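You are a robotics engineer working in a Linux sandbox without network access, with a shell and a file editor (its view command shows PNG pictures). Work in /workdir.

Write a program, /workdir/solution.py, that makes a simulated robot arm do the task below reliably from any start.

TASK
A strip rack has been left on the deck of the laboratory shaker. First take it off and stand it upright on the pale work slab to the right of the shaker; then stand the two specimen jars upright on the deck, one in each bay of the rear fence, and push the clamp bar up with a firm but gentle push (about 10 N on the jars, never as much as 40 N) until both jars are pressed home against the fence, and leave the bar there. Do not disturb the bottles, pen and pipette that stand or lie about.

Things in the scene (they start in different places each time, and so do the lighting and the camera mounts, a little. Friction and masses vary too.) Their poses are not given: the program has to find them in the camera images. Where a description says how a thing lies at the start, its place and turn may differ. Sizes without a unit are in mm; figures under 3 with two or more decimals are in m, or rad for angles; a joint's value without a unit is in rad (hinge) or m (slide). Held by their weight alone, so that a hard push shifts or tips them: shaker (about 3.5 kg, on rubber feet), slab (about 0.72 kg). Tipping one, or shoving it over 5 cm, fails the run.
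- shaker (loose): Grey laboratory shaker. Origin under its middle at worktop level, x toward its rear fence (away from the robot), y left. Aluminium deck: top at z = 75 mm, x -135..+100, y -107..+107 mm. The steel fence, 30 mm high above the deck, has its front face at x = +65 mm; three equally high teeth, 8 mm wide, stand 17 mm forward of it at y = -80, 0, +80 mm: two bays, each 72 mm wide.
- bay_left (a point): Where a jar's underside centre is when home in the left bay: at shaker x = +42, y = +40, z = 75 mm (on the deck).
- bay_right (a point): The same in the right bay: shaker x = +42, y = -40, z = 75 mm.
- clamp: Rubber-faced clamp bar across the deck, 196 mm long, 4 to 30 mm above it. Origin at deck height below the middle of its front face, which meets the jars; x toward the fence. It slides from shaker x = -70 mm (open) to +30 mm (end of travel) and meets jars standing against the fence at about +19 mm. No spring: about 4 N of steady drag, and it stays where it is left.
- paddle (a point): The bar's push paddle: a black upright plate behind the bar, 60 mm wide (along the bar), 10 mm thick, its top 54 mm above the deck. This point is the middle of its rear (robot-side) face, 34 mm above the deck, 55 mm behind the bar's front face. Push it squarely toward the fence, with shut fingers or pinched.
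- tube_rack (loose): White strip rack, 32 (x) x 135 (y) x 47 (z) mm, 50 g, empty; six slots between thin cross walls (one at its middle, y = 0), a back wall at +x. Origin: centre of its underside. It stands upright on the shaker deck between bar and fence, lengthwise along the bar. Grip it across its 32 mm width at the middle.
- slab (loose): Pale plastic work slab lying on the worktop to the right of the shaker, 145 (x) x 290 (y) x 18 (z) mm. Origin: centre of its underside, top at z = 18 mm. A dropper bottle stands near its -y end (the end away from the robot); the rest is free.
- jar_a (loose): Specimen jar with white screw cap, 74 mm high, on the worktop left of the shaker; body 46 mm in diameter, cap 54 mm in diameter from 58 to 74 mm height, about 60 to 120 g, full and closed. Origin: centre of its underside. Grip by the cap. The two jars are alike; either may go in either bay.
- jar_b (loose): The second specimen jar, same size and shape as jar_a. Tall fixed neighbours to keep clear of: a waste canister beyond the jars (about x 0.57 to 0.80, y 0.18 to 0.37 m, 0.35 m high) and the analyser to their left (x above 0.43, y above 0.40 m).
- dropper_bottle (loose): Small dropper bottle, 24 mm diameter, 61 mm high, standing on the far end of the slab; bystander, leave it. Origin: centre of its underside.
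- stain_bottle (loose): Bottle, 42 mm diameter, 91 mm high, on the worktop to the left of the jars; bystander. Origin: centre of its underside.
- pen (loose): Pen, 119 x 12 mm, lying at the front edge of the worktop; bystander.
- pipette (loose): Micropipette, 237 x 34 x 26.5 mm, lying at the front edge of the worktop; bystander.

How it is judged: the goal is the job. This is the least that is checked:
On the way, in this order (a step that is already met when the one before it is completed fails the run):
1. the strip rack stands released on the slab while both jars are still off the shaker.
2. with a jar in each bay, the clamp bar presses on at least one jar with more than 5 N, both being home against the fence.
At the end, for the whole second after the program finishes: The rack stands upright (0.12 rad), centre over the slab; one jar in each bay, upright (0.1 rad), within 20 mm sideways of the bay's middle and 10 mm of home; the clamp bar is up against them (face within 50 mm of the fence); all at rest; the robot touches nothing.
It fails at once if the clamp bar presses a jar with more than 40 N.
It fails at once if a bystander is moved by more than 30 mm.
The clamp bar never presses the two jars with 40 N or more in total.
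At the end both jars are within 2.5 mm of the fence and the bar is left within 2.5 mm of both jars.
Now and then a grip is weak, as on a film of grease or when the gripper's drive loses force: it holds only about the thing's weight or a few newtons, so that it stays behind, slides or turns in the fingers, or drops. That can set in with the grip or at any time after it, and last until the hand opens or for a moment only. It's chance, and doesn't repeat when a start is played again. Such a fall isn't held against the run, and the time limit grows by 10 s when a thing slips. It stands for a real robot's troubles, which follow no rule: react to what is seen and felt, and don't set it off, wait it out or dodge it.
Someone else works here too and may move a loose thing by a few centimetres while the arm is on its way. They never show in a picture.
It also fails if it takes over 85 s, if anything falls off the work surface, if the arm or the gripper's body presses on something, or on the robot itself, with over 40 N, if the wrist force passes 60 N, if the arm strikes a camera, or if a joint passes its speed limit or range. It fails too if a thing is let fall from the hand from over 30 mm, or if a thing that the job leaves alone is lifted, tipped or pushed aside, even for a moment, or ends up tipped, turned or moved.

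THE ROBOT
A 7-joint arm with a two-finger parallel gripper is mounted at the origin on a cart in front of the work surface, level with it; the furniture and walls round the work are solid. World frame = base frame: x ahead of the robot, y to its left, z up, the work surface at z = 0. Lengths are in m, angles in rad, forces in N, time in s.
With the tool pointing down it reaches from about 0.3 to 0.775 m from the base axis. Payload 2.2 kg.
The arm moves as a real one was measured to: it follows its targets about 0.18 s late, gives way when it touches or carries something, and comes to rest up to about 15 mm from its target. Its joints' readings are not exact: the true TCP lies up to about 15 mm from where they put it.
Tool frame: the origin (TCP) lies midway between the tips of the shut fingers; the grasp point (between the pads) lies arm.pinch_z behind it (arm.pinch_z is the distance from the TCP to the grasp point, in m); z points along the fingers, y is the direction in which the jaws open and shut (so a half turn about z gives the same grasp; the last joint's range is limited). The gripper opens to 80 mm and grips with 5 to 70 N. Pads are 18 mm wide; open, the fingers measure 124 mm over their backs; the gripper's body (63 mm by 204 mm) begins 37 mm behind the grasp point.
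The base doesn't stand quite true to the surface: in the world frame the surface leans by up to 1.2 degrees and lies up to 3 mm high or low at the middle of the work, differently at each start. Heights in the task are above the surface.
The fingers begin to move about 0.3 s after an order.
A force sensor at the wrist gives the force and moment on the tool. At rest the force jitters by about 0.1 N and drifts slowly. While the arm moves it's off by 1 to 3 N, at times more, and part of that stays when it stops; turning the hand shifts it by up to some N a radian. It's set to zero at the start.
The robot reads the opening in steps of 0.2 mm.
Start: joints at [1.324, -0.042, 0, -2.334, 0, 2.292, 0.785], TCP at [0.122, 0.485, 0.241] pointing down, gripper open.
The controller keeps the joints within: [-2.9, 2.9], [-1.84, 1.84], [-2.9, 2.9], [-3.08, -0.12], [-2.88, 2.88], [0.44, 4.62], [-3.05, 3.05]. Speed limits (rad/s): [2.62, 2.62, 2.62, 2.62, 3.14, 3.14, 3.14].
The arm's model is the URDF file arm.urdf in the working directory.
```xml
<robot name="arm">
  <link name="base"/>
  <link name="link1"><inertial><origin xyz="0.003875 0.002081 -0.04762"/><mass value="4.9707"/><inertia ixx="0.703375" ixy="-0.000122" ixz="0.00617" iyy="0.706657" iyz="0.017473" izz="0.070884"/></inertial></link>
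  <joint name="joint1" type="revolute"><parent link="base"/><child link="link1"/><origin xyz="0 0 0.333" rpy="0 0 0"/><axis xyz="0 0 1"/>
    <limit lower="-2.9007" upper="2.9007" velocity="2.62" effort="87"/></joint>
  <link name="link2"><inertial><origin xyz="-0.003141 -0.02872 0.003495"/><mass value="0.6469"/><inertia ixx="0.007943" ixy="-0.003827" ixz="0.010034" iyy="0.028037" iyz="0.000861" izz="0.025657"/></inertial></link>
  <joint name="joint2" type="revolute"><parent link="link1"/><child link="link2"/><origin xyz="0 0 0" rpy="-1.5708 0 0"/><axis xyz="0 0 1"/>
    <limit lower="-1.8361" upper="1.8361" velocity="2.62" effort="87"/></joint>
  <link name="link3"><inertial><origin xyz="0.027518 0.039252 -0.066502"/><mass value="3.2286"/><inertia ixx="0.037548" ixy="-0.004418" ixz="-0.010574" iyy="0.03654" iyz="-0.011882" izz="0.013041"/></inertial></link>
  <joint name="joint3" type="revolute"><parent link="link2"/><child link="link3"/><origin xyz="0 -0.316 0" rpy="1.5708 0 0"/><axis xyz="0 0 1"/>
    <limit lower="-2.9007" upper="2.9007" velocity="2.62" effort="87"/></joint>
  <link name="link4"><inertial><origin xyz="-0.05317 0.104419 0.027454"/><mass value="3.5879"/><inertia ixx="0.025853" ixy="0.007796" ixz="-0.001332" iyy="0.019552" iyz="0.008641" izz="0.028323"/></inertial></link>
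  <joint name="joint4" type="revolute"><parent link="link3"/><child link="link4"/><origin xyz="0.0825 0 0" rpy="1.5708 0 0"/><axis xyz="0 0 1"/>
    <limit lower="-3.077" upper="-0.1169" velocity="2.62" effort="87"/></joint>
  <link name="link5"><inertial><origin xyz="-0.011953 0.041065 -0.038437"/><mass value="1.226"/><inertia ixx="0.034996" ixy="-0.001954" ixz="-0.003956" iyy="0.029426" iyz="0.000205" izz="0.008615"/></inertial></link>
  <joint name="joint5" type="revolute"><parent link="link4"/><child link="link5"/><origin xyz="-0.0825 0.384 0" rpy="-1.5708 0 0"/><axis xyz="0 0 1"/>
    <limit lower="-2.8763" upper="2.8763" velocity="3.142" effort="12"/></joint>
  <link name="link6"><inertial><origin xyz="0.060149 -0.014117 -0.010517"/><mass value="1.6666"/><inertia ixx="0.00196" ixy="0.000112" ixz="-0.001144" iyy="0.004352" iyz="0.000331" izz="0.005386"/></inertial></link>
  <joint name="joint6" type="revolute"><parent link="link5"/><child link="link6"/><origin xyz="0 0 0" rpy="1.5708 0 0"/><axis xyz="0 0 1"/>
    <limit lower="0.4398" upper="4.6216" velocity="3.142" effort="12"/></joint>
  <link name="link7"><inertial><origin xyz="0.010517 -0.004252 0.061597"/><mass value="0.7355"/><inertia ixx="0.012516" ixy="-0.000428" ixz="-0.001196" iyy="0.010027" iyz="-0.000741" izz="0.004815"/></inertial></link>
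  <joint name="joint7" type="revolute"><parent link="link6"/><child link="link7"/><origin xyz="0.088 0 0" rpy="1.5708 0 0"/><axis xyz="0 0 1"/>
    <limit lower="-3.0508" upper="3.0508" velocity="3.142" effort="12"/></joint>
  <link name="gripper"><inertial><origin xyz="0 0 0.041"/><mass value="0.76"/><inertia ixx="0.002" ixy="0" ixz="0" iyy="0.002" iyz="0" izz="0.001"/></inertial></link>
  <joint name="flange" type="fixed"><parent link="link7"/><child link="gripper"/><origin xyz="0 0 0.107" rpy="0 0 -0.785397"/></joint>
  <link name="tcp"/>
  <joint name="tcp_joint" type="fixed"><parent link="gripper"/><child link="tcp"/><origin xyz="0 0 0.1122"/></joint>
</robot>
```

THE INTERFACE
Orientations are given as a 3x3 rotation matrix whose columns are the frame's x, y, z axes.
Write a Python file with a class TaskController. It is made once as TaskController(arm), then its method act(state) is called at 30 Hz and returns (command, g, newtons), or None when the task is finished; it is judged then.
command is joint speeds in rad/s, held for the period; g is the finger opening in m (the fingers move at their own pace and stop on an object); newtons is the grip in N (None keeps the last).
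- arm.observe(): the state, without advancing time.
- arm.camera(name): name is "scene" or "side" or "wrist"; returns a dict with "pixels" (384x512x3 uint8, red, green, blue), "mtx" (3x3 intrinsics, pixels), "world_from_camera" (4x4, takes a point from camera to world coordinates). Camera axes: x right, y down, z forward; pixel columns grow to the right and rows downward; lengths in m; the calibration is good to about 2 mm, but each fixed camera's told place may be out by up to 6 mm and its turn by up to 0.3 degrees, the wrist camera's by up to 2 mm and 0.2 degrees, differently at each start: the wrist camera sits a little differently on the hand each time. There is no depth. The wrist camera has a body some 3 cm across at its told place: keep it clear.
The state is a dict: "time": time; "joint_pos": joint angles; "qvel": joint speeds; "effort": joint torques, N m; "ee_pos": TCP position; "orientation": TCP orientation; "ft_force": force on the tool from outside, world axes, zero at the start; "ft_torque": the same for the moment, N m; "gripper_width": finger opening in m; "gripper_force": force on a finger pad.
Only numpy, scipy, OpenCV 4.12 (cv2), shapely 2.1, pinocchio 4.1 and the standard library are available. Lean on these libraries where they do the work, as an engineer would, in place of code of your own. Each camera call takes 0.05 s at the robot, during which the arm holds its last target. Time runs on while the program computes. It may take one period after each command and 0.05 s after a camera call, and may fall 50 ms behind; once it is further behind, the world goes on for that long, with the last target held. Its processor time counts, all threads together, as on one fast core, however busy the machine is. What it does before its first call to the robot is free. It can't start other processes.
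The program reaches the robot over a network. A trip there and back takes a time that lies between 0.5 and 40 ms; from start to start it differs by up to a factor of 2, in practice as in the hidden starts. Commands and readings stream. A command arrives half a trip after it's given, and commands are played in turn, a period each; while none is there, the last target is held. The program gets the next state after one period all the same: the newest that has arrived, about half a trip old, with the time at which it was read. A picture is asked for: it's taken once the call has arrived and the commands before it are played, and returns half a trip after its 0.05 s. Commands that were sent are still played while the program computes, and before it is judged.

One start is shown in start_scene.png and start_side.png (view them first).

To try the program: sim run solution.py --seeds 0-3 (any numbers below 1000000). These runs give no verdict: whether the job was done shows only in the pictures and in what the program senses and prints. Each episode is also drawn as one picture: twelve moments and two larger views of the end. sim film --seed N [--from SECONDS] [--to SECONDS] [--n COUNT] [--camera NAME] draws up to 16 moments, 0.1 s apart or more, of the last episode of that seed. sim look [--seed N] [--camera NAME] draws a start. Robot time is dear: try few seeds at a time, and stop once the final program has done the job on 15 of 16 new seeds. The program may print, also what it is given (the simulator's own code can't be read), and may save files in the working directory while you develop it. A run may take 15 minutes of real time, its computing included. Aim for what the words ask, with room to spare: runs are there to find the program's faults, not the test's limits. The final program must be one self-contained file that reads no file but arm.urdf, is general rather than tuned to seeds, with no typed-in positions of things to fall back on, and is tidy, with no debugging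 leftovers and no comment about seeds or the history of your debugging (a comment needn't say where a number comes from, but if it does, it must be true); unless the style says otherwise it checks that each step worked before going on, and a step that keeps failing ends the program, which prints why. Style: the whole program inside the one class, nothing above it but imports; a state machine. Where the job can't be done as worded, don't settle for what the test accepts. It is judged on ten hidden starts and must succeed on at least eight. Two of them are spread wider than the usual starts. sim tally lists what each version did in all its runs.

```bash
cd /workdir; ls -la; sim --help; sim run --help; sim film --help; sim look --help; nproc; python3 -V
```

View /workdir/start_scene.png

View /workdir/start_side.png

```text
total 532
drwxr-xr-x  3 agent agent   4096 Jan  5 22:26 .
drwxr-xr-x 23 root  root    4096 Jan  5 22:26 ..
-rw-r--r--  1 agent agent   3568 Jan  1  1970 arm.urdf
drwxr-xr-x  2 agent agent   4096 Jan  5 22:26 pics
-rw-r--r--  1 agent agent 215524 Jan  1  1970 start_scene.png
-rw-r--r--  1 agent agent 309866 Jan  1  1970 start_side.png
usage: sim [-h] {run,look,film,tally} ...

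positional arguments:
  {run,look,film,tally}

options:
  -h, --help            show this help message and exit
usage: sim run [-h] [--seeds SEEDS] [--film] program

positional arguments:
  program

options:
  -h, --help     show this help message and exit
  --seeds SEEDS
  --film
usage: sim film [-h] [--seed SEED] [--from START] [--to STOP] [--n N]
                [--camera CAMERA]

options:
  -h, --help       show this help message and exit
  --seed SEED
  --from START
  --to STOP
  --n N
  --camera CAMERA
usage: sim look [-h] [--seed SEED] [--camera CAMERA]

options:
  -h, --help       show this help message and exit
  --seed SEED
  --camera CAMERA
4
Python 3.13.15
```

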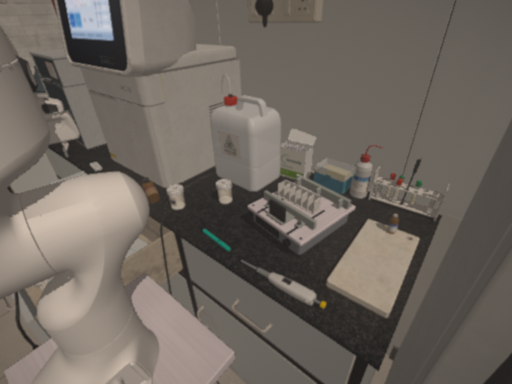

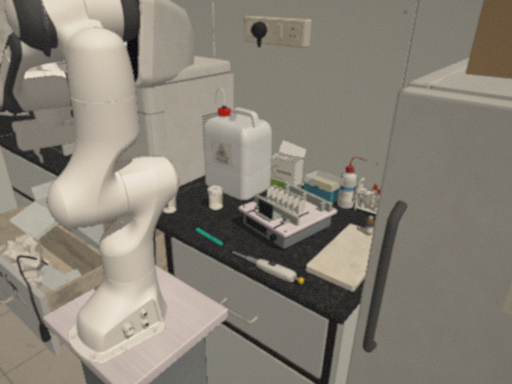

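```bash
cd /workdir; ls pics; sim look --seed 1; sim look --seed 1 --camera wrist; sim look --seed 2 --camera scene; sim tally; ls pics; python3 -c "import cv2, pinocchio, scipy, shapely; print('ok')"; python3 -c "import matplotlib"
```

```text
picture: /workdir/pics/look_1.png
picture: /workdir/pics/look_2.png
picture: /workdir/pics/look_3.png
no runs yet
look_1.png
look_2.png
look_3.png
ok
Traceback (most recent call last):
  File "<string>", line 1, in <module>
    import matplotlib
ModuleNotFoundError: No module named 'matplotlib'
```

View /workdir/pics/look_1.png

View /workdir/pics/look_2.png

View /workdir/pics/look_3.png

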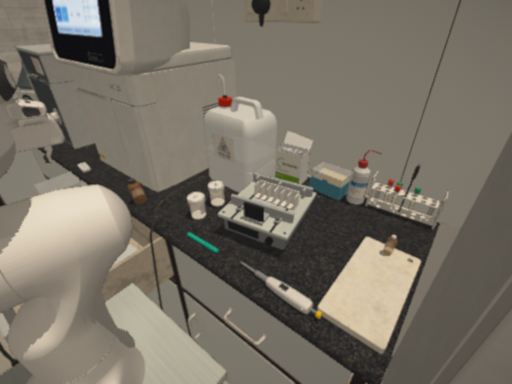

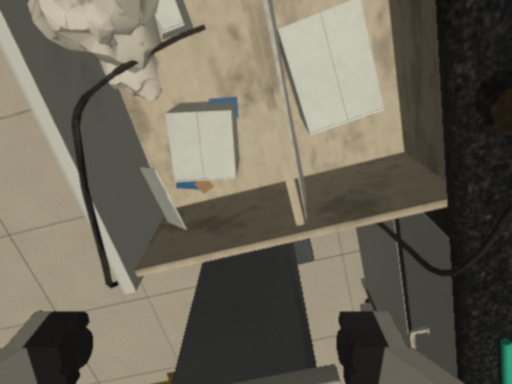

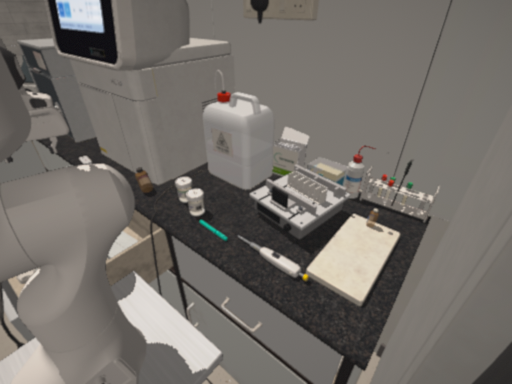

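```bash
cd /workdir; mkdir -p dev data; cat > dev/probe0.py <<'E'
import numpy as np, pickle, time
class TaskController:
    def __init__(s, arm):
        s.arm=arm
    def act(s, st):
        np.set_printoptions(precision=4, suppress=True)
        print(st, s.arm.pinch_z, [a for a in dir(s.arm) if not a.startswith('_')])
        d={}
        for n in ('scene','side','wrist'):
            c=s.arm.camera(n); d[n]=c; print(n, list(c), c['mtx'], c['world_from_camera'])
        T=np.eye(4); T[:3,:3]=st['orientation']; T[:3,3]=st['ee_pos']
        print(np.linalg.inv(T)@d['wrist']['world_from_camera'])
        pickle.dump((st,d),open('data/p0.pkl','wb'))
        return None
E
sim run dev/probe0.py --seeds 1; ls data
```

```text
seed 1: ran (1.45 s)
  peaks (forces smoothed over 0.04 s; joint_speed as a share of its limit): {'wrist_N': 0.05, 'joint_speed': 0.0}
  printed:
    {'time': 0.0, 'joint_pos': array([ 1.3239, -0.0405,  0.0001, -2.335 ,  0.    ,  2.2924,  0.7854]), 'qvel': array([-0.002 , -0.0002,  0.0024,  0.0016,  0.0013,  0.0019,  0.0013]), 'effort': array([ -0.4488, -26.9244,  -0.48  ,  20.93  ,   0.4776,   2.3288,
             0.02  ]), 'ee_pos': array([0.122 , 0.4844, 0.2402]), 'orientation': array([[ 0.2443,  0.9697, -0.0005],
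           [ 0.9697, -0.2443, -0.002 ],
           [-0.0021,  0.    , -1.    ]]), 'ft_force': array([0., 0., 0.]), 'ft_torque': array([ 0.0022, -0.0051,  0.0015]), 'gripper_force': 0.0, 'gripper_width': 0.080541} 0.0088 ['PlanningError', 'camera', 'observe', 'pinch_z']
    scene ['pixels', 'mtx', 'world_from_camera'] [[274.0758   0.     257.7104]
     [  0.     274.0758 190.7175]
     [  0.       0.       1.    ]] [[ 0.6221 -0.4427  0.6458  0.0081]
     [-0.7829 -0.3377  0.5226 -0.3578]
     [-0.0132 -0.8306 -0.5566  0.5598]
     [ 0.      0.      0.      1.    ]]
    side ['pixels', 'mtx', 'world_from_camera'] [[395.4487   0.     255.0093]
     [  0.     395.4487 194.145 ]
     [  0.       0.       1.    ]] [[ 0.596  -0.3979  0.6974 -0.3981]
     [-0.8028 -0.2761  0.5285 -0.6505]
     [-0.0178 -0.8749 -0.484   0.7214]
     [ 0.      0.      0.      1.    ]]
    wrist ['pixels', 'mtx', 'world_from_camera'] [[356.095    0.     255.7935]
     [  0.     356.095  196.7518]
     [  0.       0.       1.    ]] [[ 0.9696 -0.2267 -0.092   0.1539]
     [-0.2447 -0.9003 -0.3601  0.5595]
     [-0.0012  0.3717 -0.9284  0.3319]
     [ 0.      0.      0.      1.    ]]
    [[-0.0004 -0.9291 -0.3697  0.0804]
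     [ 1.      0.0001 -0.0013  0.0126]
     [ 0.0012 -0.3697  0.9291 -0.0918]
     [ 0.      0.      0.      1.    ]]
1 run
p0.pkl
```

```bash
cd /workdir; cat > dev/util.py <<'E'
import numpy as np, cv2, pickle
np.set_printoptions(precision=4, suppress=True, linewidth=160)
def proj(c,P):
    T=c['world_from_camera']; p=(np.asarray(P)-T[:3,3])@T[:3,:3]; p=p@c['mtx'].T
    return p[...,:2]/p[...,2:]
def back(c,uv,z):
    T=c['world_from_camera']; d=T[:3,:3]@np.linalg.solve(c['mtx'],[uv[0],uv[1],1.]); return T[:3,3]+d*(z-T[2,3])/d[2]
def ortho(c,z,xr=(0.25,0.95),yr=(-0.5,0.6),res=0.001,grid=0.1):
    xs=np.arange(xr[1],xr[0],-res); ys=np.arange(yr[1],yr[0],-res)
    X,Y=np.meshgrid(xs,ys,indexing='ij'); uv=proj(c,np.dstack([X,Y,np.full_like(X,z)])).astype(np.float32)
    im=cv2.remap(c['pixels'],uv[...,0],uv[...,1],cv2.INTER_CUBIC)[...,::-1].copy()
    if grid:
      for x in np.arange(-1,1,grid):
        r=int((xr[1]-x)/res); cv2.line(im,(0,r),(im.shape[1],r),(0,255,255),1); cv2.putText(im,'%.2f'%x,(0,r-2),0,.4,(0,255,255))
      for y in np.arange(-1,1,grid):
        r=int((yr[1]-y)/res); cv2.line(im,(r,0),(r,im.shape[0]),(0,255,255),1); cv2.putText(im,'%.2f'%y,(r+2,12),0,.4,(0,255,255))
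    return im
E
cd dev; python3 -c "
from util import *
st,d=pickle.load(open('../data/p0.pkl','rb'))
cv2.imwrite('../pics/o.png',ortho(d['scene'],0))
"; cd ..; for s in 3 4 5 6 7 8 9 10 11 12 13 14; do sim look --seed $s --camera scene; done
python3 -c "
import cv2,numpy as np
I=[cv2.resize(cv2.imread('pics/look_%d.png'%i)[110:370,110:460],None,fx=1.4,fy=1.4,interpolation=cv2.INTER_CUBIC) for i in range(4,16)]
cv2.imwrite('pics/m.png',np.vstack([np.hstack(I[i:i+4]) for i in (0,4,8)]))"
```

View /workdir/pics/o.png

View /workdir/pics/m.png

```text
picture: /workdir/pics/look_4.png
picture: /workdir/pics/look_5.png
picture: /workdir/pics/look_6.png
picture: /workdir/pics/look_7.png
picture: /workdir/pics/look_8.png
picture: /workdir/pics/look_9.png
picture: /workdir/pics/look_10.png
picture: /workdir/pics/look_11.png
picture: /workdir/pics/look_12.png
picture: /workdir/pics/look_13.png
picture: /workdir/pics/look_14.png
picture: /workdir/pics/look_15.png
```

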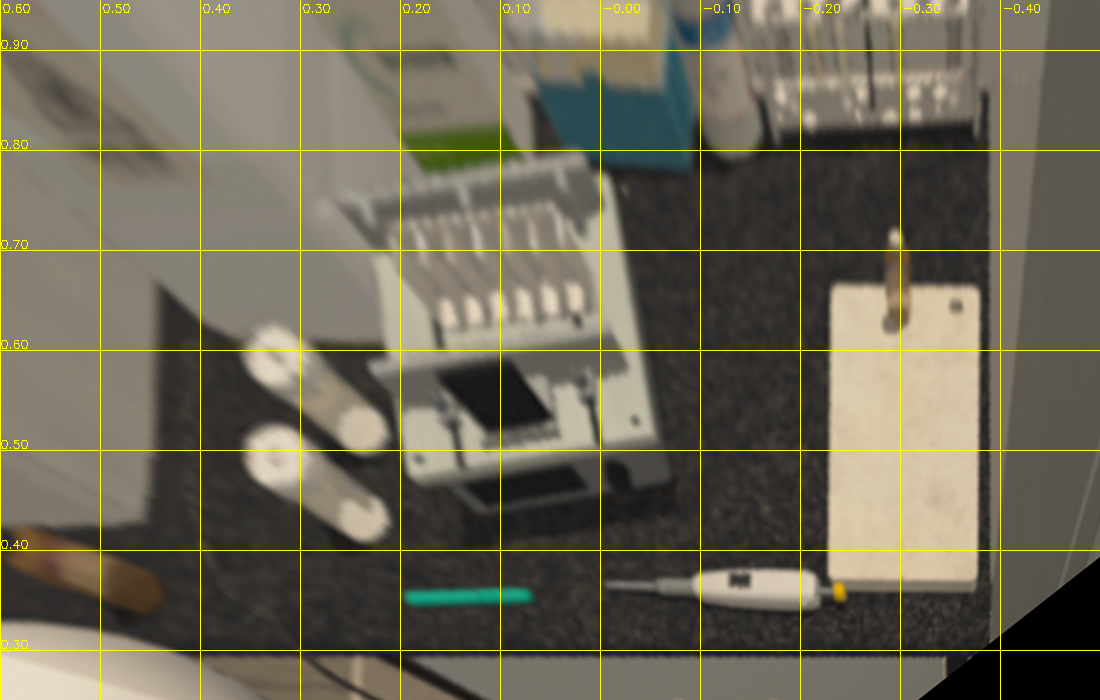

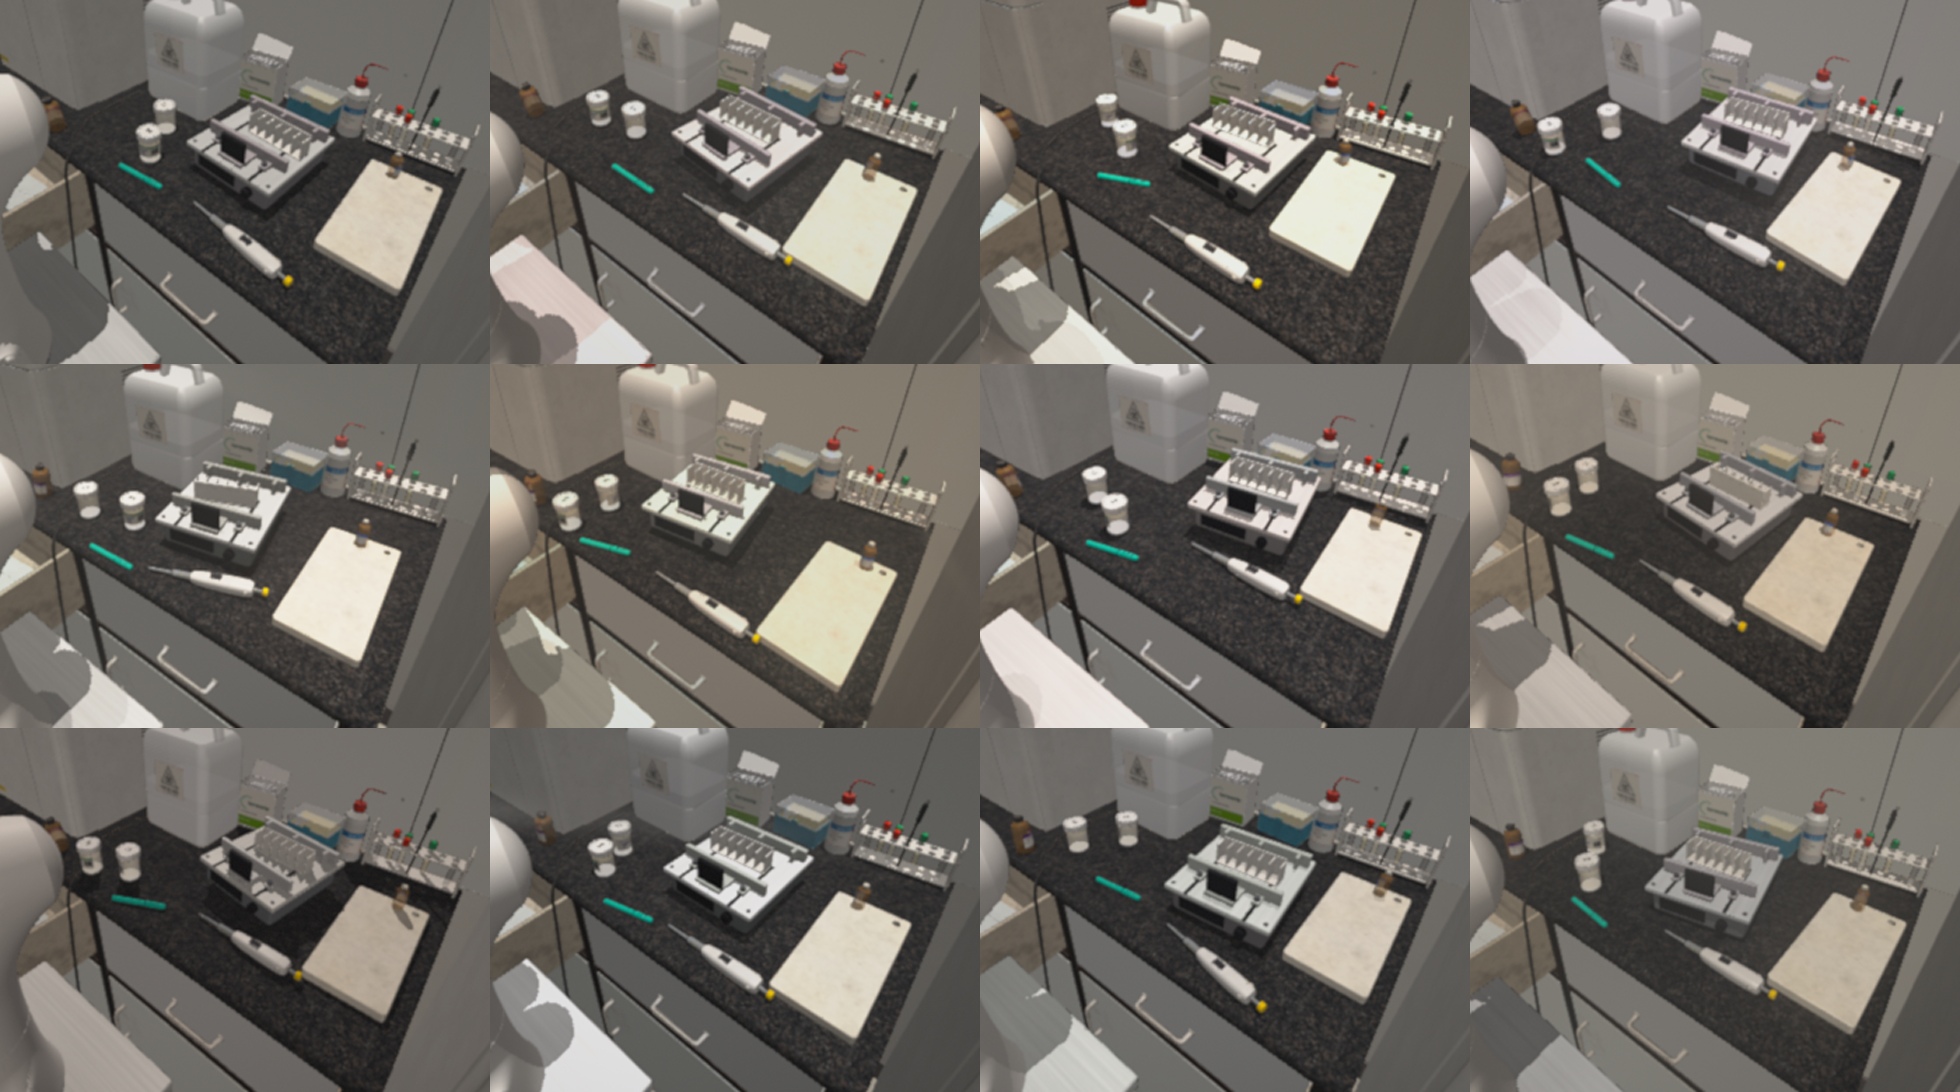

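```bash
cd /workdir; cat > dev/probe1.py <<'E'
import numpy as np, pickle, time, os
import pinocchio as pin
class TaskController:
    def __init__(s, arm):
        s.arm=arm; s.m=pin.buildModelFromUrdf('arm.urdf'); s.d=s.m.createData(); s.f=s.m.getFrameId('tcp')
        s.g=None; s.log=[]; s.shots=[]; s.w=0.08
    def fk(s,q):
        pin.framesForwardKinematics(s.m,s.d,q); return s.d.oMf[s.f].copy()
    def R(s,y):
        c,n=np.cos(y),np.sin(y); return np.array([[c,n,0],[n,-c,0],[0,0,-1.]])
    def ik(s,p,R,q):
        q=q.copy()
        for i in range(4):
            M=s.fk(q); e=np.r_[p-M.translation,pin.log3(R@M.rotation.T)]
            J=pin.computeFrameJacobian(s.m,s.d,q,s.f,pin.LOCAL_WORLD_ALIGNED)
            q+=np.linalg.solve(np.vstack([J,np.eye(7)[2]]),np.r_[e,-q[2]])
        return q
    def move(s,p,y,T,wait=0.8):
        a=s.x.copy(); b=np.r_[p,np.radians(y)]; n=int(T*30)
        for i in range(1,n+1+int(wait*30)):
            u=min(1,i/n); u=u**3*(10-15*u+6*u*u); s.x=a+(b-a)*u
            q=s.ik(s.x[:3],s.R(s.x[3]),s.q); v=(q-s.q)*30; s.q=q
            yield v
    def shot(s,names=('wrist',)):
        s.shots.append((s.st,{n:s.arm.camera(n) for n in names},s.arm.observe()))
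    def run(s):
        s.q=s.st['joint_pos'].copy(); s.x=np.r_[s.st['ee_pos'],1.324]
        s.shot(('scene','side','wrist'))
        yield from s.move([0.33,0.28,0.36],130,1.5,0)
        yield from s.move([0.42,0,0.42],180,1.6); s.shot(('scene','side','wrist'))
        yield from s.move([0.42,0.22,0.24],180,1.3); s.shot()
        yield from s.move([0.52,0,0.24],180,1.3); s.shot()
        yield from s.move([0.55,0,0.26],90,1.5); s.shot()
        yield from s.move([0.55,-0.02,0.17],90,1); s.shot(('scene','side','wrist'))
        yield from s.move([0.5,-0.22,0.2],90,1.3); s.shot()
        n=len([f for f in os.listdir('data') if f.startswith('p1_')])
        pickle.dump((s.log,s.shots),open('data/p1_%d.pkl'%(int(s.shots[0][1]['wrist']['mtx'][0,2]*1000)),'wb'))
    def act(s, st):
        s.st=st
        if s.g is None: s.g=s.run()
        v=next(s.g,None)
        if v is None: return None
        s.log.append((st,s.q.copy(),s.x.copy()))
        return v,s.w,20
E
time sim run dev/probe1.py --seeds 1; ls data;  sim run dev/probe1.py --seeds 10-11; ls -lt data
```

```text
seed 1: ran (16.27 s)
  peaks (forces smoothed over 0.04 s; joint_speed as a share of its limit): {'wrist_N': 1.68, 'joint_speed': 0.62}
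seed 1 drawn, picture: /workdir/pics/film_2_1.png
1 run
p0.pkl
p1_255793.pkl
seed 10: ran (16.27 s)
  peaks (forces smoothed over 0.04 s; joint_speed as a share of its limit): {'wrist_N': 1.7, 'joint_speed': 0.62}
seed 11: ran (16.27 s)
  peaks (forces smoothed over 0.04 s; joint_speed as a share of its limit): {'wrist_N': 1.67, 'joint_speed': 0.62}
seed 10 drawn, picture: /workdir/pics/film_4_10.png
seed 11 drawn, picture: /workdir/pics/film_4_11.png
2 run
total 9536
-rw-r--r-- 1 agent agent 7988127 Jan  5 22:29 p1_255793.pkl
-rw-r--r-- 1 agent agent 1771318 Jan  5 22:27 p0.pkl

real	0m23.376s
user	0m0.043s
sys	0m0.004s
```

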